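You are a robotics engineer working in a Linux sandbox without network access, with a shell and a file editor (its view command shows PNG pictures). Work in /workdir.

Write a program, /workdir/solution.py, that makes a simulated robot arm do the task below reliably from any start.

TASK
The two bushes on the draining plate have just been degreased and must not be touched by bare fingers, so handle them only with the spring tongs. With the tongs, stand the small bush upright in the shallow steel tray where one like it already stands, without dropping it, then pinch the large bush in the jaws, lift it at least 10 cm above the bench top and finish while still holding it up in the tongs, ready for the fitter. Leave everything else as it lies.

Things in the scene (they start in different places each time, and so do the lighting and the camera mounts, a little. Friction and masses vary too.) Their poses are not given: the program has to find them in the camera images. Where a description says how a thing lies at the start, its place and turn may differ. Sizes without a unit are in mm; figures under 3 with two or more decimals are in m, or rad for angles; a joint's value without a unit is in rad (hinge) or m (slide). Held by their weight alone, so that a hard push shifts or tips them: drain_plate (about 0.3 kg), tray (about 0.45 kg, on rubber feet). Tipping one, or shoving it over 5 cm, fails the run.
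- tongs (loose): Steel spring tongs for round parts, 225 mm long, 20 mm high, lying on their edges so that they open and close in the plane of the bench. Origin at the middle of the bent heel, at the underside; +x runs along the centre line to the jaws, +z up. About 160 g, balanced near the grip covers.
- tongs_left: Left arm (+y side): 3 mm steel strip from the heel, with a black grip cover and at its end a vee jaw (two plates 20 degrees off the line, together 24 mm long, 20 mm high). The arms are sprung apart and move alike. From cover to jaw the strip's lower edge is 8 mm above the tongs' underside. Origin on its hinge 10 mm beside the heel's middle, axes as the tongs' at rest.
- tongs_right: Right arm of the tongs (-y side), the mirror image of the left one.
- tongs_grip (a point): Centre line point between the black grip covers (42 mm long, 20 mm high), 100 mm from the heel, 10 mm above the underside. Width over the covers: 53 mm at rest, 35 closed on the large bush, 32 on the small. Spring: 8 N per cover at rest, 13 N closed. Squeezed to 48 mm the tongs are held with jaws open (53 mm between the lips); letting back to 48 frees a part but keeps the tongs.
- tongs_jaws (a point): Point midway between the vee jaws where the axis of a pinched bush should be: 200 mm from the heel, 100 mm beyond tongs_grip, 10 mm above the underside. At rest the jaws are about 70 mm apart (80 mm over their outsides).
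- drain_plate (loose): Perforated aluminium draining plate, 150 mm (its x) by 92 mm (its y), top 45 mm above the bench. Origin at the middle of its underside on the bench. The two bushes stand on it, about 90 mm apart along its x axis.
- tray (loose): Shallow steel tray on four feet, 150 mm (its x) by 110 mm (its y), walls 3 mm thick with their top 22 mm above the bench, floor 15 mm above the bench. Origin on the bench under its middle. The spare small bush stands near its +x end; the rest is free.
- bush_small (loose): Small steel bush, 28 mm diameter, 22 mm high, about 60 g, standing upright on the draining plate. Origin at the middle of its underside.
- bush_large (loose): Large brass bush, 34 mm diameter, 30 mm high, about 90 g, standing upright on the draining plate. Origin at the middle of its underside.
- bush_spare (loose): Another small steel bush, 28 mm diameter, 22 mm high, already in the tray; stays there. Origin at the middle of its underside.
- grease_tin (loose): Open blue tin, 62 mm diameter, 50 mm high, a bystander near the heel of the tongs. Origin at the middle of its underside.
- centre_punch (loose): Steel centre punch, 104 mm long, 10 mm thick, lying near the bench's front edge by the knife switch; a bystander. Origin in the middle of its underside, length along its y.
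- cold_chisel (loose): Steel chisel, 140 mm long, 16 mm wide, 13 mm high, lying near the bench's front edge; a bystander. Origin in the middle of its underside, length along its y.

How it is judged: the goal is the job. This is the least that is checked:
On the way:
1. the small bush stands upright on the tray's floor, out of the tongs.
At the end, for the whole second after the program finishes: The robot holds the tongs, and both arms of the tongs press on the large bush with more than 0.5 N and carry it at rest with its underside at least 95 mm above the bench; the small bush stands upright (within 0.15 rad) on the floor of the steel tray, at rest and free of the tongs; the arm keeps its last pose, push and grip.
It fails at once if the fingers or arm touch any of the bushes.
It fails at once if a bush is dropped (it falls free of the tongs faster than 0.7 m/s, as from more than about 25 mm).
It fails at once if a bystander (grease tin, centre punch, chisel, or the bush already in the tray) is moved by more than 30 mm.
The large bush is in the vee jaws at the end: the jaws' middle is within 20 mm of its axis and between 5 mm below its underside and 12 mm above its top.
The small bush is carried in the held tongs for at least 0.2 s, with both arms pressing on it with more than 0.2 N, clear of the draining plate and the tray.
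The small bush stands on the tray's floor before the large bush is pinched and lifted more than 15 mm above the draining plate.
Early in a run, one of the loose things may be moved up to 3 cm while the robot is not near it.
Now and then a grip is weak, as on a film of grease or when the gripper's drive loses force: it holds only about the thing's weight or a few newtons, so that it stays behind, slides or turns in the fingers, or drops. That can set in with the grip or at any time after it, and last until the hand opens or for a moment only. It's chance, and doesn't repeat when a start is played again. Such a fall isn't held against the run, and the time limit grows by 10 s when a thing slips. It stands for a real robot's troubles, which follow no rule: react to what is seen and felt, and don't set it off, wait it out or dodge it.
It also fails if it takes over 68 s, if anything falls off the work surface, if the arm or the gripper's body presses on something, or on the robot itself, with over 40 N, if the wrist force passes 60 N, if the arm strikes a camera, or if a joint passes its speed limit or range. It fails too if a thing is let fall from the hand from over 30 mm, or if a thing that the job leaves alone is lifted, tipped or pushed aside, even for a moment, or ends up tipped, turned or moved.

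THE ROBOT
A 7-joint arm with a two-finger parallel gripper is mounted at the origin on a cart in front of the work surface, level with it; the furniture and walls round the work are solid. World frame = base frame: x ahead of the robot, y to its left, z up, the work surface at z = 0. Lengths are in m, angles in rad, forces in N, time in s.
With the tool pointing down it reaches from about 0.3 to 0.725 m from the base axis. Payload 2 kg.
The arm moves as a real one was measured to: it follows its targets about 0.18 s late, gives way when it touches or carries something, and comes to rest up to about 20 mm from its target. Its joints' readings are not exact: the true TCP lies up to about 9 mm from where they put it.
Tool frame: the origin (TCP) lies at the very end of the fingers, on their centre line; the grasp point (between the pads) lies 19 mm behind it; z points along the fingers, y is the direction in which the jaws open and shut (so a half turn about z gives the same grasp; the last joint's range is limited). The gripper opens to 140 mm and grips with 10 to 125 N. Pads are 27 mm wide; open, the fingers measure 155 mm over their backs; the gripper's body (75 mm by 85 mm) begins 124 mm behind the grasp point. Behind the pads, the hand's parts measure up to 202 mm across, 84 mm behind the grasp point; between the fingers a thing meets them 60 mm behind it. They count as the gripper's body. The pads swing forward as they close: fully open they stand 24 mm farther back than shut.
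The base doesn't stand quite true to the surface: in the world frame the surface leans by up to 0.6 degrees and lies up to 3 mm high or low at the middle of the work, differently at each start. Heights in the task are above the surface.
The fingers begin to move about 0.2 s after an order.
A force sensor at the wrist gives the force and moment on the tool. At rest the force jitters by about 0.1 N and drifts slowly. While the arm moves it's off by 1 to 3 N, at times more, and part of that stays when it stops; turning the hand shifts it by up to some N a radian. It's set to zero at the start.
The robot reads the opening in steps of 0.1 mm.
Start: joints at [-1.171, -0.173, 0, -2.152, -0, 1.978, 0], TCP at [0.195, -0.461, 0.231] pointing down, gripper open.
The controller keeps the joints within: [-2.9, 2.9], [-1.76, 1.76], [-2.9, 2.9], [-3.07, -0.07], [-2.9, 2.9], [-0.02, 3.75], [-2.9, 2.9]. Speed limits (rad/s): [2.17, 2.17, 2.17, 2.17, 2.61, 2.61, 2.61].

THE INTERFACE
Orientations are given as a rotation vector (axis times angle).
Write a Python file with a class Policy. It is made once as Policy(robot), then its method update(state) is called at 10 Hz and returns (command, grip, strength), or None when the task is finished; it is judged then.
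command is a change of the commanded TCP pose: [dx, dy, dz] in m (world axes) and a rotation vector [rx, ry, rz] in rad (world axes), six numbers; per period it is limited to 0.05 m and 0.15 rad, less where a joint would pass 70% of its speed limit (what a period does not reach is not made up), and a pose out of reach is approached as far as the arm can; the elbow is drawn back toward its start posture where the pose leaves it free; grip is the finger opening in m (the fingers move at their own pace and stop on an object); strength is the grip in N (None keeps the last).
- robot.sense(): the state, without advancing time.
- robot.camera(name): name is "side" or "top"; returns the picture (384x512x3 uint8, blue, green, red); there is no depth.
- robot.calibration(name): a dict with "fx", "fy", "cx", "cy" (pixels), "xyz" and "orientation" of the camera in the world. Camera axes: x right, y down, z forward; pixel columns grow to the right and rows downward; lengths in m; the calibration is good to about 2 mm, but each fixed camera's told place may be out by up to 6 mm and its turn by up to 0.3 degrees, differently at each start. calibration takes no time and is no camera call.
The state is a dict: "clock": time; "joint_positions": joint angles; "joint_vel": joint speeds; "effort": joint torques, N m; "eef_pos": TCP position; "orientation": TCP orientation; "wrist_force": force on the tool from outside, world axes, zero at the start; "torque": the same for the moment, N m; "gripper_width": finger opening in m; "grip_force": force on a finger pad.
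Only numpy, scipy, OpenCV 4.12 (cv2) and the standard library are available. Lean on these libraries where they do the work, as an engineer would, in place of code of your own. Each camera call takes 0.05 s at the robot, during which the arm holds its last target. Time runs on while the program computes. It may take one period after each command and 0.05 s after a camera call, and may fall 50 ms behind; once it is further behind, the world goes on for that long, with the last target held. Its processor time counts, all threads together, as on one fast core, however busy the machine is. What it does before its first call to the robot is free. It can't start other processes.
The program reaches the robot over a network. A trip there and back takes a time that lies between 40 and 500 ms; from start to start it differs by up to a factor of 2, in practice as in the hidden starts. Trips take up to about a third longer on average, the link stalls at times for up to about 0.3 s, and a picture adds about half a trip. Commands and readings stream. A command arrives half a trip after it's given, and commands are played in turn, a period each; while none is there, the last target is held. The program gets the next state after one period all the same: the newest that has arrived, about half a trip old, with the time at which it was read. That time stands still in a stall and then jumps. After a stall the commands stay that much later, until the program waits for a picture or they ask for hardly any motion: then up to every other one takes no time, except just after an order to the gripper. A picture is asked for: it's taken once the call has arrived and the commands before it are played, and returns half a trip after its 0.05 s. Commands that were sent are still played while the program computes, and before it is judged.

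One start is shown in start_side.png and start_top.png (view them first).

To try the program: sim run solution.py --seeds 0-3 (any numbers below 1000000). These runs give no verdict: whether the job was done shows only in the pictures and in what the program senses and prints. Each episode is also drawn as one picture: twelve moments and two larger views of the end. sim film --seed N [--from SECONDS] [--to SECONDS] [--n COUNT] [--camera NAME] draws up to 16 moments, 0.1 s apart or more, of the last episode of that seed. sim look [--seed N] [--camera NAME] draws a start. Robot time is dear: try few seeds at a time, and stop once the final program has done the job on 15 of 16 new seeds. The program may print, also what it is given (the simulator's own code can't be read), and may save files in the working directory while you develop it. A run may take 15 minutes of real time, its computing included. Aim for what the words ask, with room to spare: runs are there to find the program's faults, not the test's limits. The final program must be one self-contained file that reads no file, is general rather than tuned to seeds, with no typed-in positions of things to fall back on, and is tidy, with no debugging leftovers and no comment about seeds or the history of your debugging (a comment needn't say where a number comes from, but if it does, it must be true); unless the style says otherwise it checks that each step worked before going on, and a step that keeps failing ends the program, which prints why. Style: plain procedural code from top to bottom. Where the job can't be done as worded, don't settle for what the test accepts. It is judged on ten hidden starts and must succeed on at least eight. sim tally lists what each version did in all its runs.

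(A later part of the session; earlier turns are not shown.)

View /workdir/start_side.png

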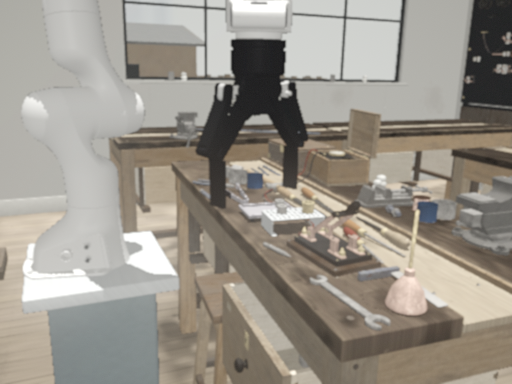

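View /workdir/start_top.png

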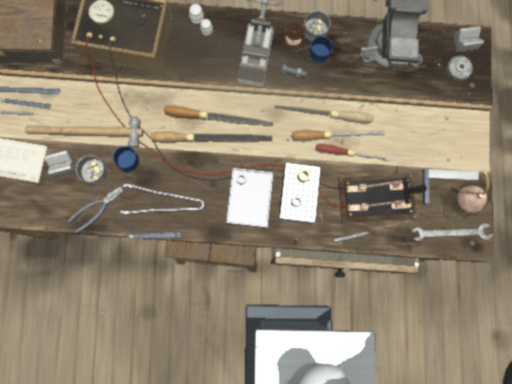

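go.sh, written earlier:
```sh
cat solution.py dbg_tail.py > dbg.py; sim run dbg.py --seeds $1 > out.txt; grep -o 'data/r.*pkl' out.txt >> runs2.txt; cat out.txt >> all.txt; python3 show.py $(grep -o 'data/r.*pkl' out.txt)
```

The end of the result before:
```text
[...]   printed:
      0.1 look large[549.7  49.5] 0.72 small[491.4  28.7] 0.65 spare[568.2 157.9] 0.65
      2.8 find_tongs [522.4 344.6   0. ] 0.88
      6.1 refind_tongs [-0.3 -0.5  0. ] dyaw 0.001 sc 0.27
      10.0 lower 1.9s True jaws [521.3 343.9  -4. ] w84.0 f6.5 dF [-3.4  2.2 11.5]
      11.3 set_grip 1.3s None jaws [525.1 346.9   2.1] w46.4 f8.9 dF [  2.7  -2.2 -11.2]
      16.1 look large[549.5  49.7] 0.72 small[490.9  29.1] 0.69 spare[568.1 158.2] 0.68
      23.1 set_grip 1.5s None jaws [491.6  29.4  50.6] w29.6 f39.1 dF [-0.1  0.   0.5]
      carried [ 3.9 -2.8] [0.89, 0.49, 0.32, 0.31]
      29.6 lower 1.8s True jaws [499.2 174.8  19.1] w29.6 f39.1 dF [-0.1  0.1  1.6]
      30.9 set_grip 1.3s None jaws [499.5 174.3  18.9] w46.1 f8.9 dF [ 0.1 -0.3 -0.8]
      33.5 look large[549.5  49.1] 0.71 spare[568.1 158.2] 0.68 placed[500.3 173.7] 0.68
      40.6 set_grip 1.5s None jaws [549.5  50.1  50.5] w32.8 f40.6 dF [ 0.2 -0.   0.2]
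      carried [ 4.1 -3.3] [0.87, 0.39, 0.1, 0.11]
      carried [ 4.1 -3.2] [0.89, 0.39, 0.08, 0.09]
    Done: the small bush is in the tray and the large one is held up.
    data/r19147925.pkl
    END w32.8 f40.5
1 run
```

```bash
cd /workdir && wc -l solution.py && sed -n 1,420p solution.py
```

```bash
cd /workdir && sed -n '421,1100p' solution.py
```

```bash
cd /workdir && sim tally | tail -40; cat dbg_tail.py; cat go.sh
```

```text
773 solution.py
"""Stand the small bush in the tray with the spring tongs, then hold up the large one.

Things are located in the "scene" frame: x and y as the top camera sees them, z above the bench.
The arm's readings differ from it by arm.shift, which is measured on the dark cap of the wrist
(x, y) and by touching the bench (z). The "hand" frame sits at the TCP, x along the tongs, z up.
A pose is [x, y, z, yaw, pitch] of the hand, in the arm's readings. The gripper takes the tongs
either way round: arm.twist, 0 or pi, is the hand's yaw less the tool's.
"""
from collections import deque
from types import SimpleNamespace

import cv2
import numpy as np
from scipy.ndimage import map_coordinates
from scipy.optimize import minimize
from scipy.spatial.transform import Rotation

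PLATE_SIZE, PLATE_TOP = np.array([0.150, 0.092]), 0.045
TRAY_SIZE, TRAY_RIM, TRAY_FLOOR = np.array([0.150, 0.110]), 0.022, 0.015
SMALL = SimpleNamespace(name="small bush", radius=0.014, bore=0.008, height=0.022, width=0.031)
LARGE = SimpleNamespace(name="large bush", radius=0.017, bore=0.010, height=0.030, width=0.034)

# The tongs, measured from the middle of the grip covers at their underside.
TONGS_HEIGHT, TO_HEEL, TO_JAWS = 0.020, 0.100, 0.100
ARM_X = np.array([-0.100, 0.021, 0.085, 0.100, 0.113])
ARM_Y = np.array([0.0108, 0.0240, 0.0360, 0.0374, 0.0355])
HELD_CLOSING, PINCH_CLOSING = 0.035, 0.100     # turn of each arm from rest, jaws open and shut

# The dark disc on top of the wrist, from the TCP in the axes of the link that carries it.
CAP_PLACE, CAP_RADIUS, CAP_TILT = np.array([0.009, -0.007, 0.413]), 0.0333, 0.16

REACH = np.array([[0.28, -0.35], [0.76, 0.72]])
OPEN, HOLD, PINCH, STRENGTH = 0.084, 0.046, 0.026, 40.0
SLACK_FORCE = 5.0                # less than the spring of the tongs
FINGER_SETBACK = 0.007           # fingertips behind the TCP at the OPEN width
HOVER_Z, LOOK_Z = 0.095, 0.110   # underside of the jaws above a bush, and beside the tray
BITE_Z = 0.005                   # underside of the jaws above the underside of a pinched bush
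PRESENT_Z = 0.135                # underside of the large bush at the end
TONGS_LEAN, JAWS_LEAN = 0.20, -0.12             # lean the wrist out of the top camera's line of sight
LAG, GAIN = 4, 0.5               # periods from order to reading; gain of the trim
TRIM_LIMIT = np.repeat([0.035, 0.12], 3)
FAINT, LIKELY, CLEAR = 0.16, 0.43, 0.55         # grades of match for the top of an upright bush
TRIES = 6

FLIP = np.diag([1.0, -1.0, -1.0])
UP = np.array([0.0, 0.0, 1.0])

cv2.setNumThreads(1)


class StepFailed(Exception):
    """A step did not work and can be tried again."""


class BadGrip(StepFailed):
    """The tongs have to be picked up afresh."""


# ---------------------------------------------------------------- geometry

def turn(yaw, pitch=0.0):
    return Rotation.from_euler("ZY", [yaw, pitch]).as_matrix()


def nearest_angle(angle, to, period=2 * np.pi):
    return to + (angle - to + period / 2) % period - period / 2


def bearing(vector):
    return np.arctan2(vector[1], vector[0])


def circle(count):
    angles = np.linspace(0, 2 * np.pi, count, endpoint=False)
    return np.c_[np.cos(angles), np.sin(angles), np.zeros(count)]


def grid(half_x, half_y, step):
    x, y = np.meshgrid(np.arange(-half_x, half_x + step / 2, step),
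                       np.arange(-half_y, half_y + step / 2, step))
    return np.c_[x.ravel(), y.ravel(), np.zeros(x.size)]


def cylinder(bush):
    rim = circle(24) * bush.radius
    return np.vstack([rim, rim + bush.height * UP])


def tongs_arms(x, z, closing=0.0):
    """Points on both arms of the tongs at the stations x: shape (2, len(x), 3)."""
    left = np.c_[x, np.interp(x, ARM_X, ARM_Y) - closing * (x + TO_HEEL), z + 0 * x]
    return np.array([left, left * [1, -1, 1]])


def project(view, points):
    cal = view.cal
    seen = (points - cal["xyz"]) @ Rotation.from_rotvec(cal["orientation"]).as_matrix()
    return seen[..., :2] / seen[..., 2:] * [cal["fx"], cal["fy"]] + [cal["cx"], cal["cy"]] + view.shift


def sample(picture, view, points):
    pixels = project(view, points)
    return map_coordinates(picture, [pixels[..., 1], pixels[..., 0]], order=1, mode="nearest")


def plan_view(picture, view, z, step):
    """The picture resampled on the level z over REACH; columns run along x, rows along y."""
    x, y = np.meshgrid(*[np.arange(low, high, step) for low, high in REACH.T])
    pixels = project(view, np.dstack([x, y, np.full_like(x, z)])).astype(np.float32)
    return cv2.remap(picture, pixels, None, cv2.INTER_LINEAR)


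def climb(score, start, steps):
    """Local maximum of score near start, and its value."""
    simplex = np.vstack([np.zeros(len(steps)), np.eye(len(steps))])
    best = minimize(lambda u: -score(start + u * steps), simplex[0], method="Nelder-Mead",
                    options=dict(initial_simplex=simplex, xatol=0.05, fatol=np.inf))
    return start + best.x * steps, -best.fun


# ---------------------------------------------------------------- top camera

def thin_bright(view):
    """Relative contrast of thin bright lines, such as the upper edge of the tongs."""
    level = np.log(cv2.GaussianBlur(view.image.min(axis=2), (0, 0), 0.6) + 10)
    return cv2.morphologyEx(level, cv2.MORPH_TOPHAT, np.ones((5, 5), np.uint8))


def tongs_outline():
    heel = circle(24)[6:19] * ARM_Y[0] + [-TO_HEEL, 0, TONGS_HEIGHT]
    return np.vstack([heel, *tongs_arms(np.arange(-0.098, ARM_X[-1], 0.003), TONGS_HEIGHT)])


def find_tongs(view):
    """Grip point and yaw of the tongs lying on the bench."""
    ridge, outline = np.tanh(2 * thin_bright(view)), tongs_outline()
    step, pad = 0.004, 32
    smooth = cv2.GaussianBlur(ridge, (0, 0), 0.8) - cv2.GaussianBlur(ridge, (0, 0), 4)
    plan = np.pad(plan_view(smooth, view, TONGS_HEIGHT, step), pad)
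    rows, columns = np.array(plan.shape) - 2 * pad
    candidates = []
    for yaw in np.radians(np.arange(0, 360, 3)):
        offsets = np.rint(outline[::3] @ turn(yaw).T / step).astype(int) + pad
        votes = sum(plan[j:j + rows, i:i + columns] for i, j, _ in offsets)
        _, best, _, cell = cv2.minMaxLoc(votes)
        candidates.append((best, *(REACH[0] + step * np.array(cell)), yaw))
    pose, score = climb(lambda p: sample(ridge, view, outline @ turn(p[2]).T + [p[0], p[1], 0]).mean(),
                        np.array(max(candidates)[1:]), np.array([0.002, 0.002, 0.02]))
    if score < 0.55:
        raise StepFailed("the tongs are not to be seen lying on the bench")
    return np.array([pose[0], pose[1], 0.0]), pose[2]


def refind_tongs(view, place, yaw):
    """Grip point and yaw of the tongs near a known place, from the part that the arm leaves in view."""
    white = cv2.morphologyEx((view.image.min(axis=2) > 130).astype(np.uint8), cv2.MORPH_OPEN, np.ones((7, 7)))
    ridge = np.tanh(2 * thin_bright(view)) * (cv2.dilate(white, np.ones((5, 5))) == 0)
    ridge -= cv2.GaussianBlur(ridge, (0, 0), 3)
    outline = tongs_outline()
    beyond = tongs_arms(ARM_X[-1] + np.arange(0.003, 0.013, 0.003), TONGS_HEIGHT).reshape(-1, 3)
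    points = np.vstack([outline, beyond])
    weights = np.r_[np.ones(len(outline)), -np.ones(len(beyond))] / len(outline)

    def match(places, angle):
        return sample(ridge, view, places[:, None] + points @ turn(angle).T) @ weights

    places = place + grid(0.039, 0.039, 0.0015)
    (x, y, yaw), score = climb(lambda p: match(np.array([[p[0], p[1], 0]]), p[2])[0],
                               np.r_[places[match(places, yaw).argmax(), :2], yaw], np.array([0.001, 0.001, 0.02]))
    if score < 0.10:
        raise StepFailed("the tongs are not under the hand")
    return np.array([x, y, 0.0]), yaw


def find_jaws(view, jaws, hand):
    """Offset (along, across) of the held jaws from where they are expected, and the match."""
    ridge = ((thin_bright(view) - 0.06) / 0.24).clip(0, 1)      # steel in shade counts in full
    stations = np.arange(0.071, 0.128, 0.002)
    weights = np.select([stations < 0.095, stations < ARM_X[-1] + 0.001], [0.5, 1.0], -1.0)
    weights /= 2 * weights[weights > 0].sum()

    def match(offsets, closing):
        points = tongs_arms(stations, TONGS_HEIGHT, closing) - [TO_JAWS, 0, 0] + offsets[:, None, None]
        return (sample(ridge, view, jaws + points @ hand.T) * weights).sum(axis=(1, 2))

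    offsets = grid(0.030, 0.015, 0.0015)
    closings = HELD_CLOSING + np.linspace(-0.03, 0.03, 9)
    scores = np.array([match(offsets, closing) for closing in closings])
    i, j = np.unravel_index(scores.argmax(), scores.shape)
    best, score = climb(lambda p: match(np.array([[p[0], p[1], 0]]), p[2])[0],
                        np.r_[offsets[j, :2], closings[i]], np.array([0.001, 0.001, 0.004]))
    return best[:2], score


def find_cap(view, expected, wrist):
    """Scene position of the wrist's cap, by fitting a circle to its dark-to-light edge."""
    grey = view.image.mean(axis=2)
    rim = circle(36) @ (wrist @ turn(0.0, CAP_TILT)).T

    def edge(centres):
        outside = sample(grey, view, centres[:, None] + rim * (CAP_RADIUS + 0.0015))
        inside = sample(grey, view, centres[:, None] + rim * (CAP_RADIUS - 0.0015))
        return (outside - inside).mean(axis=1)

    centres = expected + grid(0.030, 0.030, 0.0015)
    centres = centres[edge(centres).argmax()] + grid(0.0015, 0.0015, 0.00025)
    contrast = edge(centres)
    if contrast.max() < 20:
        raise StepFailed("the wrist is not to be seen from above")
    return centres[contrast.argmax()]


def brassiness(image):
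    """Greenish yellow, which sets brass apart from steel and from the redder wood."""
    blue, green, red = cv2.split(image)
    return (2 * green - blue - red) / (green + 20)


def bare_metal(view):
    """1 where the picture is grey or white, even in shade, and 0 on wood."""
    darkest, brightest = view.image.min(axis=2), view.image.max(axis=2)
    return ((darkest > 78) & (darkest > 0.84 * brightest)).astype(np.float32)


def on_slab(slab, points):
    return slab.centre + points @ turn(slab.yaw).T


def refind_slab(view, slab):
    """The plate or the tray, near where it was last seen."""
    metal = cv2.GaussianBlur(bare_metal(view), (0, 0), 1.5)
    points = grid(*(slab.size / 2 + 0.012), 0.008)
    points -= points.mean(axis=0)
    inside = (np.abs(points[:, :2]) < slab.size / 2).all(axis=1)
    weights = np.where(inside, 1 / inside.sum(), -0.5 / (~inside).sum())

    def match(centres, yaw):
        return sample(metal, view, centres[:, None] + points @ turn(yaw).T) @ weights

    centres = slab.centre + grid(0.036, 0.036, 0.006)
    start = centres[match(centres, slab.yaw).argmax()]
    (x, y, yaw), score = climb(lambda p: match(np.array([[p[0], p[1], start[2]]]), p[2])[0],
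                               np.r_[start[:2], slab.yaw], np.array([0.003, 0.003, 0.05]))
    if score < 0.6:
        raise StepFailed(f"the {slab.name} is not to be seen")
    return SimpleNamespace(name=slab.name, size=slab.size, centre=np.array([x, y, start[2]]), yaw=yaw)


def find_plate_and_tray(view):
    """The two bright grey rectangles on the bench; the plate is the one with brass on it."""
    step = 0.005
    plan = plan_view(bare_metal(view), view, (PLATE_TOP + TRAY_RIM) / 2, step)
    side = int(np.hypot(*plan.shape))
    inner = tuple(int(n) | 1 for n in (PLATE_SIZE + TRAY_SIZE) / 2 / step)
    outer = tuple(n + 6 for n in inner)
    candidates = []
    for degrees in range(-90, 90, 5):
        warp = cv2.getRotationMatrix2D((plan.shape[1] / 2, plan.shape[0] / 2), degrees, 1)
        warp[:, 2] += (side - np.array(plan.shape[::-1])) / 2
        turned = cv2.warpAffine(plan, warp, (side, side))
        inside = cv2.boxFilter(turned, -1, inner, normalize=False)
        around = cv2.boxFilter(turned, -1, outer, normalize=False) - inside
        scores = inside / np.prod(inner) - around / (np.prod(outer) - np.prod(inner))
        for _ in range(2):
            _, best, _, cell = cv2.minMaxLoc(scores)
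            centre = REACH[0] + step * (cv2.invertAffineTransform(warp) @ [*cell, 1])
            candidates.append(SimpleNamespace(score=best, centre=np.r_[centre, PLATE_TOP], yaw=np.radians(degrees)))
            cv2.circle(scores, cell, inner[1], 0, -1)
    candidates.sort(key=lambda slab: -slab.score)
    first = candidates[0]
    second = next(slab for slab in candidates if np.linalg.norm(slab.centre - first.centre) > PLATE_SIZE[1])

    brass = brassiness(cv2.GaussianBlur(view.image, (0, 0), 1.0))
    middle = grid(0.060, 0.030, 0.003)
    tray, plate = sorted([first, second], key=lambda slab: sample(brass, view, on_slab(slab, middle)).max())
    plate.name, plate.size = "draining plate", PLATE_SIZE
    tray.name, tray.size, tray.centre[2] = "tray", TRAY_SIZE, TRAY_RIM
    return refind_slab(view, plate), refind_slab(view, tray)


def spots_on(slab, z, margin):
    spots = on_slab(slab, grid(*(slab.size / 2 - margin), 0.0012))
    spots[:, 2] = z
    return spots


def find_ring(view, bush, spots):
    """The spot at which the bush most likely stands upright, and the match.

    Its top is an evenly lit ring that differs from what lies just inside and just outside it,
    be that bright metal or shadow, and is a little darker than the metal around.
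    """
    level = np.log(view.image[..., 0] + 10)
    rim = circle(24)

    def match(feet):
        face, outside, inside, around = (
            sample(level, view, feet[:, None] + bush.height * UP + rim * radius) for radius in
            ((bush.radius + bush.bore) / 2, bush.radius + 0.003, bush.bore - 0.003, bush.radius + 0.005))
        shade = face.mean(axis=1, keepdims=True)
        darker = np.quantile(around, 0.75, axis=1) - shade[:, 0]
        return (np.sqrt(np.abs(outside - shade).clip(0, 0.25)).mean(axis=1)
                + 1.7 * np.sqrt(np.abs(inside - shade).clip(0, 0.25)).mean(axis=1)
                - 3.2 * np.sqrt(np.abs(face - shade).mean(axis=1)) + 2.5 * darker.clip(0, 0.08))

    spots = spots[match(spots).argmax()] + grid(0.002, 0.002, 0.0004)
    scores = match(spots)
    return spots[scores.argmax()], scores.max()


def find_brass_from_top(view, plate):
    """Roughly where the large bush stands, by its colour."""
    spots = spots_on(plate, PLATE_TOP, 0.010)
    face = LARGE.height * UP + circle(12) * (LARGE.radius + LARGE.bore) / 2
    return spots[sample(brassiness(view.image), view, spots[:, None] + face).mean(axis=1).argmax()]


def sighting(slab, foot, score):
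    return SimpleNamespace(foot=foot, local=(foot - slab.centre) @ turn(slab.yaw), score=score)


def find_bush(view, bush, slab, spots, last):
    """Sighting of a bush on the plate or in the tray, or None.

    A shadow's edge across a bush spoils the match. An earlier, better sighting is then kept,
    as long as something like a ring is still there.
    """
    seen = sighting(slab, *find_ring(view, bush, spots))
    if seen.score > CLEAR:
        return seen
    if last is not None:
        foot = on_slab(slab, last.local)
        moved = seen.score > LIKELY and np.linalg.norm(seen.foot - foot) > 0.012
        if not moved and last.score > seen.score and find_ring(view, bush, foot + grid(0.008, 0.008, 0.001))[1] > FAINT:
            return sighting(slab, foot, last.score)
    return seen if seen.score > LIKELY else None


def away_from(spots, place, distance):
    return spots[np.linalg.norm((spots - place)[:, :2], axis=1) > distance]


# ---------------------------------------------------------------- side camera

def best_overlay(evidence, view, faces, reach, surround):
    """Pixel shift that lays the outline of the convex faces on the evidence, and the match.

    Evidence just outside the outline counts against it with the weight surround.
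    """
    zoom = 4
    outlines = [project(view, face) for face in faces]
    corner = np.floor(np.vstack(outlines).min(axis=0)) - 4
    size = (np.ceil(np.vstack(outlines).max(axis=0)) + 5 - corner).astype(int)
    mask = np.zeros(size[::-1] * zoom, np.uint8)
    for outline in outlines:
        cv2.fillConvexPoly(mask, cv2.convexHull(np.rint((outline - corner) * zoom).astype(np.int32)), 1)
    rim = cv2.dilate(mask, np.ones((4 * zoom + 1,) * 2, np.uint8)) - mask
    template = (mask / mask.sum() - surround * rim / rim.sum()).astype(np.float32)
    warp = np.c_[zoom * np.eye(2), zoom * (np.array(reach) - corner)]
    window = cv2.warpAffine(evidence, warp, tuple(int(n) for n in zoom * (size + 2 * np.array(reach))))
    _, score, _, cell = cv2.minMaxLoc(cv2.matchTemplate(window, template, cv2.TM_CCORR))
    return np.array(cell) / zoom - reach, score


def find_brass_from_side(view, foot):
    """Pixel offset of the large bush from where it is expected in the side view, and the match."""
    return best_overlay(brassiness(view.image), view, [foot + cylinder(LARGE)], (10, 10), 1.0)


def find_jaws_from_side(view, background, jaws, hand, bush=None):
    """Offset (across, up) of the held jaws, with any bush in them, from where they are expected.

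    They are told from the rest by differing from the background and having the metal's colour.
    """
    blue, _, red = cv2.split(view.image)
    changed = np.abs(view.image - background).max(axis=2)
    wrong_colour = np.maximum(np.abs(view.image.mean(axis=2) - 155) - 50, 0)
    if bush is not LARGE:
        warmest = 6 if bush is None else 18
        wrong_colour += 2 * np.maximum(np.maximum(red - blue - warmest, blue - red - 18), 0)
    evidence = (np.minimum(changed, 25) - np.minimum(wrong_colour, 25)) / 25

    faces = []
    closing = HELD_CLOSING if bush is None else PINCH_CLOSING
    for start, end, bottom in ((0.030, 0.088, 0.008), (0.088, 0.100, 0.0), (0.100, 0.112, 0.0)):
        edges = [tongs_arms(np.array([start, end]), z, closing) for z in (bottom, TONGS_HEIGHT)]
        for face in np.concatenate(edges, axis=1) - [TO_JAWS, 0, 0]:
            faces.append(np.vstack([face + [0, 0.0015, 0], face - [0, 0.0015, 0]]))
    if bush is not None:
        faces.append(cylinder(bush) - BITE_Z * UP)
    reach = (6, 8) if bush is None else (4, 2)
    pixels, score = best_overlay(evidence, view, [jaws + face @ hand.T for face in faces], reach, 0.5)
    pixels_per_metre = (project(view, jaws + 0.01 * hand.T[1:]) - project(view, jaws)) / 0.01
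    return np.linalg.solve(pixels_per_metre.T, pixels), score


# ---------------------------------------------------------------- arm

def hand_axes(arm):
    return Rotation.from_rotvec(arm.state["orientation"]).as_matrix() @ FLIP @ turn(arm.twist)


def pose_error(arm, pose):
    rotation = Rotation.from_matrix(turn(*pose[3:]) @ hand_axes(arm).T).as_rotvec()
    return np.r_[pose[:3] - arm.state["eef_pos"], rotation]


def jaws_position(arm):
    """Scene position of the underside of the jaws."""
    return arm.state["eef_pos"] - arm.shift + hand_axes(arm) @ arm.lever


def jaws_pose(arm, place, yaw, pitch=0.0):
    """Pose that puts the underside of the jaws at a place in the scene."""
    yaw = nearest_angle(yaw, bearing(place) + arm.twist)
    return np.r_[place + arm.shift - turn(yaw, pitch) @ arm.lever, yaw, pitch]


def tick(arm, trim=True):
    """One period. While the arm moves slowly, its friction and sag are trimmed out.
```

```text

    Trim that is still on its way to the arm is taken off the error, so that it does not overshoot.
    """
    arm.trail.append(arm.pose.copy())
    arm.trims.append(arm.trim)
    travel = np.ptp(arm.trail, axis=0)
    if trim and arm.fresh and travel[:3].max() < 0.025 and travel[3:].max() < 0.05:
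        error = pose_error(arm, arm.trail[-1 - LAG]) - (arm.trim - arm.trims[0])
        arm.trim = (arm.trim + GAIN * error).clip(-TRIM_LIMIT, TRIM_LIMIT)
    position = arm.pose[:3] + arm.trim[:3]
    tool = turn(*arm.pose[3:]) @ turn(-arm.twist) @ FLIP
    rotation = Rotation.from_rotvec(arm.trim[3:]) * Rotation.from_matrix(tool)
    command = np.r_[position - arm.sent[0], (rotation * arm.sent[1].inv()).as_rotvec()]
    arm.sent = position, rotation
    state = yield command, arm.grip, STRENGTH
    arm.fresh, arm.state = state["clock"] > arm.state["clock"], state
    arm.slack = arm.slack + 1 if state["grip_force"] < SLACK_FORCE else 0
    if arm.watch_grip and arm.slack >= 2:
        raise StepFailed("the fingers no longer squeeze the tongs")


def restart_at(arm, pose):
    """Take the pose as the target at once, with no move left for the arm to catch up on."""
    arm.pose = pose
    arm.trail.extend([pose.copy()] * arm.trail.maxlen)


def wait(arm, seconds, trim=True):
    for _ in range(round(seconds * 10)):
        yield from tick(arm, trim)


def move(arm, pose, speed=0.25):
    """Straight, smooth move with the given mean speed."""
    start, change = arm.pose, pose - arm.pose
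    seconds = 0.3 + max(np.linalg.norm(change[:3]) / speed, np.abs(change[3:]).max() / 1.0)
    for u in np.linspace(0, 1, int(seconds * 10) + 2)[1:]:
        arm.pose = start + change * u * u * (3 - 2 * u)
        yield from tick(arm)


def settle(arm, tolerance):
    """Wait until the jaws are on target to within (along, across, up), with the hand level."""
    for _ in range(30):
        yield from tick(arm)
        error = pose_error(arm, arm.pose)
        at_jaws = error[:3] @ hand_axes(arm) + np.cross(error[3:] @ hand_axes(arm), arm.lever)
        if (np.abs(at_jaws) < tolerance).all() and np.linalg.norm(error[3:]) < 0.025:
            return
    if np.linalg.norm(at_jaws) > 0.008:
        raise StepFailed("the arm does not reach its target")


def lower(arm, z, speed, force):
    """Go straight down to the reading z. Stops and returns True on meeting the given force."""
    forces = [arm.state["wrist_force"][2]] * 3
    for _ in range(int((arm.pose[2] - z) / speed * 10) + LAG + 1):
        arm.pose = np.r_[arm.pose[:2], max(z, arm.pose[2] - speed / 10), arm.pose[3:]]
        yield from tick(arm)
        forces.append(arm.state["wrist_force"][2])
        if np.mean(forces[-2:]) - np.median(forces[-16:-2]) > force:
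            restart_at(arm, np.r_[arm.pose[:2], arm.state["eef_pos"][2], arm.pose[3:]])
            return True
    return False


def rise(arm, z, speed=0.10):
    yield from move(arm, np.r_[arm.pose[:2], max(z, arm.pose[2]), arm.pose[3:]], speed)


def set_down(arm, pose, force):
    """Move over the pose at the present height, then go down to it, stopping at the given force."""
    yield from move(arm, np.r_[pose[:2], arm.pose[2], pose[3:]], 0.22)
    yield from move(arm, np.r_[pose[:2], min(arm.pose[2], pose[2] + 0.020), pose[3:]], 0.10)
    yield from lower(arm, pose[2], 0.025, force)


def set_grip(arm, width, seconds):
    for opening in np.linspace(arm.grip, width, round(seconds * 10) + 1)[1:]:
        arm.grip = opening
        yield from tick(arm, trim=False)
    yield from wait(arm, 0.5, trim=False)


def take_picture(arm, name):
    image = arm.robot.camera(name).astype(np.float32)
    arm.state = arm.robot.sense()
    return SimpleNamespace(image=image, cal=arm.robot.calibration(name), shift=np.zeros(2))


def locate_hand(arm, top):
    wrist = hand_axes(arm) @ turn(arm.state["joint_positions"][6] - arm.twist)
    reading = arm.state["eef_pos"] + wrist @ CAP_PLACE
    arm.shift = reading - find_cap(top, reading - arm.shift, wrist)


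def is_pinched(arm, bush):
    return -0.003 < arm.state["gripper_width"] - bush.width < 0.004 and arm.state["grip_force"] > 20


def check_open_jaws(arm, side, background):
    """See that the tongs have not turned; returns the jaws' offset (across, up) in the side view."""
    offset, score = find_jaws_from_side(side, background, jaws_position(arm), hand_axes(arm))
    if score < 0.35 or abs(offset[1]) > 0.016:
        raise BadGrip("the tongs have turned in the fingers")
    return offset


def side_picture(arm, scene):
    side = take_picture(arm, "side")
    side.shift = scene.side_shift
    return side


# ---------------------------------------------------------------- steps of the job

def look_at_bench(arm, scene):
    top = take_picture(arm, "top")
    if scene.plate is None:
        scene.plate, scene.tray = find_plate_and_tray(top)
    else:
        scene.plate, scene.tray = refind_slab(top, scene.plate), refind_slab(top, scene.tray)
    scene.heading = nearest_angle(scene.tray.yaw + np.pi / 2, bearing(scene.plate.centre - scene.tray.centre), np.pi)

    brass = find_brass_from_top(top, scene.plate)
    on_plate = away_from(spots_on(scene.plate, PLATE_TOP, 0.012), brass, 0.035)
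    in_tray = spots_on(scene.tray, TRAY_FLOOR, 0.017)
    scene.large = find_bush(top, LARGE, scene.plate, brass + grid(0.005, 0.005, 0.001), scene.large)
    scene.small = find_bush(top, SMALL, scene.plate, on_plate, scene.small)
    if scene.small_lifted:
        scene.placed = find_bush(top, SMALL, scene.tray, away_from(in_tray, scene.spare.foot, 0.026), scene.placed)
    else:
        scene.spare = find_bush(top, SMALL, scene.tray, in_tray, scene.spare)
    return top


def small_is_in_tray(scene):
    return scene.placed is not None and (scene.small is None or scene.placed.score > scene.small.score)


def look_for_tongs(arm, scene):
    """From above the plate, where the arm hides the tongs from neither camera."""
    yield from move(arm, np.r_[scene.plate.centre[:2], 0.20, arm.pose[3], 0.0], 0.30)
    place, yaw = find_tongs(take_picture(arm, "top"))
    scene.empty_side = take_picture(arm, "side").image
    scene.tongs = place, yaw

    # Take them the way round that needs less turning and keeps the last joint well within its range.
    def turning(twist):
        grasp = nearest_angle(yaw - twist, bearing(place))
        work = nearest_angle(scene.heading - twist, bearing(scene.plate.centre))
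        if abs(grasp - bearing(place)) > 2.5:
            return np.inf
        return abs(grasp - (arm.pose[3] - arm.twist)) + abs(work - grasp)

    twist = min((0.0, np.pi), key=turning)
    restart_at(arm, arm.pose + [0, 0, 0, twist - arm.twist, 0])
    arm.twist = twist


def pick_up_tongs(arm, scene):
    arm.grip, arm.lever = OPEN, np.zeros(3)
    if scene.tongs is None:
        yield from look_for_tongs(arm, scene)
    (place, yaw), scene.tongs = scene.tongs, None

    # Look again from close by, as they may have been moved meanwhile. The wrist is kept to the
    # left of them: by leaning along tongs that lie across the arm, else by standing aside.
    outward, leftward = np.cos(yaw - bearing(place)), np.sin(yaw - bearing(place))
    stand = place + 0.060 * UP + outward ** 2 * turn(bearing(place)) @ [0.0, 0.075, 0.020]
    yield from move(arm, jaws_pose(arm, stand, yaw, TONGS_LEAN * leftward))
    yield from wait(arm, 0.6)
    top = take_picture(arm, "top")
    locate_hand(arm, top)
    scene.tongs = place, yaw = refind_tongs(top, place, yaw)

    # Feel for the bench with the fingertips, back off it and close.
    yield from move(arm, jaws_pose(arm, place + 0.028 * UP, yaw), 0.07)
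    yield from settle(arm, 0.004)
    if not (yield from lower(arm, -0.030, 0.020, 2.5)) or arm.pose[2] + FINGER_SETBACK > 0.016:
        raise StepFailed("the fingers did not come down on the bench")
    arm.shift[2] = arm.pose[2] + FINGER_SETBACK
    arm.pose[2] = arm.shift[2]
    arm.trim = arm.trim + np.r_[0.007 * UP, np.zeros(3)]
    yield from set_grip(arm, HOLD, 0.8)
    scene.tongs_pose = arm.pose.copy()
    arm.lever = hand_axes(arm).T @ (TO_JAWS * turn(yaw)[:, 0] + (arm.shift[2] - arm.state["eef_pos"][2]) * UP)
    arm.holding = arm.watch_grip = True
    yield from rise(arm, arm.shift[2] + 0.085)


def survey(arm, scene):
    """Hold the jaws over the bare bench beside the tray and find them and everything else."""
    place = np.r_[(scene.tray.centre - 0.110 * turn(scene.heading)[:, 0])[:2], LOOK_Z]
    place += np.array([-0.025, 0.0, 0.030]) * (scene.failures % 3)     # moves the arm's shadow for a new try
    yield from move(arm, jaws_pose(arm, place, scene.heading, JAWS_LEAN), 0.20)
    yield from wait(arm, 0.6)
    top = look_at_bench(arm, scene)
    locate_hand(arm, top)
    offset, score = find_jaws(top, jaws_position(arm), hand_axes(arm))
    arm.lever[:2] += offset
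    if score < 0.5 or abs(arm.lever[0] - TO_JAWS) > 0.020:
        raise BadGrip("the tongs are not held by the middle of their covers")
    if scene.large is None:
        raise StepFailed("the large bush is not seen upright on the plate")

    # The brass bush ties the side camera to the scene frame.
    side = take_picture(arm, "side")
    side.shift = scene.side_shift = find_brass_from_side(side, scene.large.foot)[0]
    scene.survey_side = side.image
    arm.lever[2] += check_open_jaws(arm, side, scene.empty_side)[1] / 2


def pinch(arm, scene, bush, foot, yaw):
    """Lower the open jaws round a bush and close them; returns their height above its foot."""
    yield from move(arm, jaws_pose(arm, np.r_[foot[:2], HOVER_Z], yaw), 0.20)
    yield from wait(arm, 0.6)
    locate_hand(arm, take_picture(arm, "top"))
    across, up = check_open_jaws(arm, side_picture(arm, scene), scene.survey_side)
    arm.lever += [0.0, across / 2, up]      # across, the two cameras are trusted alike
    yield from move(arm, jaws_pose(arm, foot + (bush.height + 0.006) * UP, yaw), 0.04)
    yield from settle(arm, 0.003)
    if (yield from lower(arm, jaws_pose(arm, foot + BITE_Z * UP, yaw)[2], 0.025, 1.5)):
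        raise StepFailed(f"the jaws met something on the way down round the {bush.name}")
    yield from settle(arm, [0.002, 0.003, 0.002])
    scene.landing = arm.pose.copy()
    yield from set_grip(arm, PINCH, 1.0)
    if not is_pinched(arm, bush):
        raise StepFailed(f"the {bush.name} is not seated in the jaws")
    return jaws_position(arm)[2] - foot[2]


def check_carried(arm, scene, bush):
    """See that the lifted bush has come along, and that level tongs fit better than drooping ones."""
    yield from wait(arm, 0.5)
    side = side_picture(arm, scene)
    scores = []
    for droop in (0.0, 0.3, 0.5, 0.8):
        axes = hand_axes(arm) @ turn(0.0, droop)
        jaws = jaws_position(arm) + (axes - hand_axes(arm)) @ arm.lever
        scores.append(find_jaws_from_side(side, scene.survey_side, jaws, axes, bush)[1])
    if scores[0] < max(0.35, max(scores[1:]) - 0.05):
        raise BadGrip(f"the tongs have turned in the fingers under the {bush.name}")
    if not is_pinched(arm, bush):
        raise BadGrip(f"the {bush.name} has slipped in the jaws")


def move_small_bush(arm, scene):
    if scene.small is None:
        raise StepFailed("the small bush is seen upright neither on the plate nor in the tray")
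    if scene.spare is None:
        raise StepFailed("the spare bush is not seen in the tray")
    foot, scene.small = scene.small.foot, None

    # Come in square to the line between the bushes, so that the jaws pass clear of the large one.
    yaw = nearest_angle(bearing(scene.large.foot - foot) + np.pi / 2, scene.heading, np.pi)
    yaw = np.clip(yaw, scene.heading - 0.3, scene.heading + 0.3)
    bite = yield from pinch(arm, scene, SMALL, foot, yaw)
    scene.small_lifted = True
    yield from rise(arm, arm.pose[2] + 0.035, 0.06)
    yield from check_carried(arm, scene, SMALL)

    # Aim midway between the spare bush and the far end of the tray.
    spare = scene.spare.local[0]
    middle = (spare - np.sign(spare) * (SMALL.radius + TRAY_SIZE[0] / 2)) / 2
    spot = on_slab(scene.tray, np.array([middle, 0.0, TRAY_FLOOR - TRAY_RIM]))
    scene.landing = jaws_pose(arm, spot + bite * UP, scene.heading)
    yield from move(arm, np.r_[scene.landing[:2], arm.pose[2], scene.landing[3:]], 0.15)
    yield from move(arm, scene.landing + np.r_[0.012 * UP, 0, 0], 0.06)
    yield from settle(arm, 0.003)
    if not (yield from lower(arm, scene.landing[2] - 0.012, 0.010, 1.0)):
        raise StepFailed("the small bush did not come down on the tray's floor")
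    yield from set_grip(arm, HOLD, 0.8)
    scene.placed = sighting(scene.tray, spot, CLEAR)
    yield from rise(arm, arm.pose[2] + 0.060)


def hold_up_large_bush(arm, scene):
    foot, scene.large = scene.large.foot, None
    yield from pinch(arm, scene, LARGE, foot, scene.heading)
    yield from rise(arm, arm.pose[2] + PRESENT_Z - PLATE_TOP, 0.07)
    yield from check_carried(arm, scene, LARGE)
    yield from check_carried(arm, scene, LARGE)      # again, in case it is slipping slowly


def recover(arm, scene, regrip):
    """Get back to a safe state: bush set down, and if the grip is bad, tongs laid down too."""
    arm.watch_grip = False
    restart_at(arm, np.r_[arm.state["eef_pos"], arm.pose[3:]])
    yield from wait(arm, 0.3, trim=False)
    if arm.grip < HOLD:
        if PINCH + 0.002 < arm.state["gripper_width"] < HOLD - 0.004:
            yield from set_down(arm, scene.landing, 5.0)
        yield from set_grip(arm, HOLD, 0.6)
    if arm.holding and (regrip or arm.state["grip_force"] < SLACK_FORCE):
        carried_off = np.linalg.norm((arm.pose - scene.tongs_pose)[:2]) > 0.020
        if arm.state["grip_force"] > 0.5:
            # Laying them back where they were picked up also levels them.
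            if carried_off:
                yield from rise(arm, 0.150, 0.15)
            yield from set_down(arm, scene.tongs_pose, 8.0)
        elif carried_off:
            scene.tongs = None
        arm.holding = False
        yield from set_grip(arm, OPEN, 0.4)
    yield from rise(arm, LOOK_Z if arm.holding or scene.tongs is None else 0.060)
    arm.watch_grip = arm.holding


def job(robot):
    state = yield
    rotation = Rotation.from_rotvec(state["orientation"])
    pose = np.r_[state["eef_pos"], bearing(rotation.as_matrix()[:, 0]), 0.0]
    arm = SimpleNamespace(robot=robot, state=state, fresh=True, pose=pose, sent=(pose[:3], rotation),
                          trail=deque([pose] * (LAG + 2), maxlen=LAG + 2),
                          trim=np.zeros(6), trims=deque(maxlen=LAG + 1),
                          shift=np.zeros(3), lever=np.zeros(3), twist=0.0,
                          grip=OPEN, holding=False, watch_grip=False, slack=0)
    scene = SimpleNamespace(plate=None, tongs=None, large=None, small=None, spare=None, placed=None,
                            small_lifted=False, failures=0)

    while scene.failures < TRIES:
        try:
            if scene.plate is None:
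                look_at_bench(arm, scene)
            if not arm.holding:
                yield from pick_up_tongs(arm, scene)
            yield from survey(arm, scene)
            if not small_is_in_tray(scene):
                yield from move_small_bush(arm, scene)
                yield from survey(arm, scene)
                if not small_is_in_tray(scene):
                    raise StepFailed("the small bush is not seen upright in the tray")
            yield from hold_up_large_bush(arm, scene)
            print("Done: the small bush is in the tray and the large one is held up.")
            return
        except StepFailed as failure:
            print(f"At {arm.state['clock']:.1f} s: {failure}.")
            scene.failures += 1
            yield from recover(arm, scene, isinstance(failure, BadGrip))
    print(f"Giving up after {TRIES} failed tries.")


class Policy:
    def __init__(self, robot):
        self.job = job(robot)
        next(self.job)

    def update(self, state):
        try:
            return self.job.send(state)
        except StopIteration:
            return None
```

```text
version 1, grab.py: 14 runs, on seeds 0-13; peak wrist force 0 N, highest fall 0 mm, largest shift of a thing to be left alone 4 mm
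version 2, exp1.py: 1 runs, on seeds 0; peak wrist force 5 N, highest fall 0 mm, largest shift of a thing to be left alone 2 mm
version 3, dbg.py: 2 runs, on seeds 0-1; peak wrist force 9 N, highest fall 0 mm, largest shift of a thing to be left alone 2 mm
version 4, dbg.py: 4 runs, on seeds 2-5; peak wrist force 9 N, highest fall 0 mm, largest shift of a thing to be left alone 2 mm
version 5, dbg.py: 4 runs, on seeds 2,6,10,12; peak wrist force 8 N, highest fall 0 mm, largest shift of a thing to be left alone 4 mm
version 6, dbg.py: 6 runs, on seeds 10,20-24; peak wrist force 9 N, highest fall 0 mm, largest shift of a thing to be left alone 4 mm
version 7, dbg.py: 6 runs, on seeds 23,25-29; peak wrist force 10 N, highest fall 0 mm, largest shift of a thing to be left alone 4 mm
version 8, dbg.py: 8 runs, on seeds 23,30-36; peak wrist force 11 N, highest fall 0 mm, largest shift of a thing to be left alone 3 mm
version 9, dbg.py: 8 runs, on seeds 10,25,33,37-41; peak wrist force 9 N, highest fall 0 mm, largest shift of a thing to be left alone 3 mm
version 10, ia.py: 1 runs, on seeds 33; peak wrist force 7 N, highest fall 0 mm, largest shift of a thing to be left alone 2 mm
version 11, ib.py: 1 runs, on seeds 42; peak wrist force 9 N, highest fall 1 mm, largest shift of a thing to be left alone 2 mm
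version 12, dbg.py: 1 runs, on seeds 38; peak wrist force 6 N, highest fall 0 mm, largest shift of a thing to be left alone 2 mm
The program as it stands hasn't run.


import pickle as _pk, time as _tm, builtins as _bi, copy as _cp
np.set_printoptions(precision=1,suppress=True,linewidth=220)
_D=dict(log=[],pics=[],calls=[]); _A={}
def _wrap(name,fmt):
    f=globals()[name]
    def g(*a):
        args=[len(_D['pics'])-1-[id(p) for p in _A['views']][::-1].index(id(x)) if isinstance(x,SimpleNamespace) and hasattr(x,'image') else None for x in a]
        r=f(*a)
        _D['calls'].append((name,args[0],a[0].shift.copy(),[_cp.deepcopy(x) for x in a[1:] if getattr(x,'size',0) is not None and np.size(getattr(x,'size',0))<3 and not(isinstance(x,np.ndarray) and x.size>100)],_cp.deepcopy(r)))
        if name=='find_jaws_from_side' and len(a)>4:
            _A.setdefault('sc',[]).append(r)
            if len(_A['sc'])==4: print('  carried',_A['sc'][0][0]*1e3,[round(x[1],2) for x in _A.pop('sc')])
            else: _D['calls'].pop() if len(_A['sc'])>1 else 0
            if 'sc' not in _A: _D['calls'].pop()
        elif fmt and not(name=='find_ring' and a[1] is LARGE and r[1]>.55) and not(name=='find_ring' and (r[1]>.55 or r[1]<.3)): print('  %.1f'%_A['arm'].state['clock'],name,fmt(a,r))
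        return r
    globals()[name]=g
_A['views']=[]
_tp=take_picture
def take_picture(arm,name):
    _A['arm']=arm; v=_tp(arm,name); _A['views'].append(v)
    _D['pics'].append((name,v.image.astype(np.uint8),v.cal,arm.state,arm.shift.copy(),arm.lever.copy())); return v
_tk=tick
def tick(arm,trim=True):
    _D['log'].append(dict(arm.state,pose=arm.pose.copy(),b=arm.trim[:3].copy(),br=arm.trim[3:].copy(),grip=arm.grip,tag=_A.get('tag',''),jaws=jaws_position(arm)))
    yield from _tk(arm,trim)
_wrap('find_tongs',lambda a,r:'%s %.2f'%(r[0]*1e3,r[1]))
_wrap('find_cap',None)
_wrap('find_jaws',lambda a,r:'%s %.2f lever%s'%(r[0]*1e3,r[1],_A['arm'].lever*1e3))
_wrap('find_ring',lambda a,r:'%s %s %.2f'%(a[1].name,r[0]*1e3,r[1]))
_wrap('find_jaws_from_side',lambda a,r:'%s %.2f'%(r[0]*1e3,r[1]))
_wrap('refind_tongs',lambda a,r:'%s dyaw %.3f sc %.2f'%((r[0]-a[1])*1e3,r[1]-a[2],_A['cl'][1]))
_wrap('find_brass_from_side',None)
_bo=best_overlay
def best_overlay(*a):
    _A['ov']=_bo(*a); return _A['ov']
def _wg(name):
    f=globals()[name]
    def g(arm,*a,**k):
        t=arm.state['clock']; old=_A.get('tag',''); _A['tag']=name; F=arm.state['wrist_force']
        r=yield from f(arm,*a,**k)
        _A['tag']=old; s=arm.state
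        if name in('lower','set_grip') or (name=='settle' and s['clock']-t>2):
            print('  %.1f'%s['clock'],name,'%.1fs'%(s['clock']-t),r,'jaws',jaws_position(arm)*1e3,'w%.1f f%.1f'%(s['gripper_width']*1e3,s['grip_force']),'dF',(s['wrist_force']-F)@hand_axes(arm))
        return r
    globals()[name]=g
for _n in('lower','set_grip','settle','move','wait'): _wg(_n)
_lb=look_at_bench
def look_at_bench(arm,scene):
    r=_lb(arm,scene); print('  %.1f look'%arm.state['clock'],*['%s%s %.2f'%(k,v.foot[:2]*1e3,v.score) for k in('large','small','spare','placed') for v in [getattr(scene,k)] if v]); return r
_P=Policy
class Policy(_P):
    def update(self,state):
        r=super().update(state)
        if r is None or (state['clock']>66 and len(_D['log'])%10==0):
            if 'fn' not in _A: _A['fn']='data/r%d.pkl'%(_tm.time_ns()//10**6%10**8); print(_A['fn'])
            _pk.dump(_D,open(_A['fn'],'wb'))
        if r is None: print('END w%.1f f%.1f'%(state['gripper_width']*1e3,state['grip_force']))
        return r

_cl=climb
def climb(*a):
    _A['cl']=_cl(*a); return _A['cl']
cat solution.py dbg_tail.py > dbg.py; sim run dbg.py --seeds $1 > out.txt; grep -o 'data/r.*pkl' out.txt >> runs2.txt; cat out.txt >> all.txt; python3 show.py $(grep -o 'data/r.*pkl' out.txt)
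```

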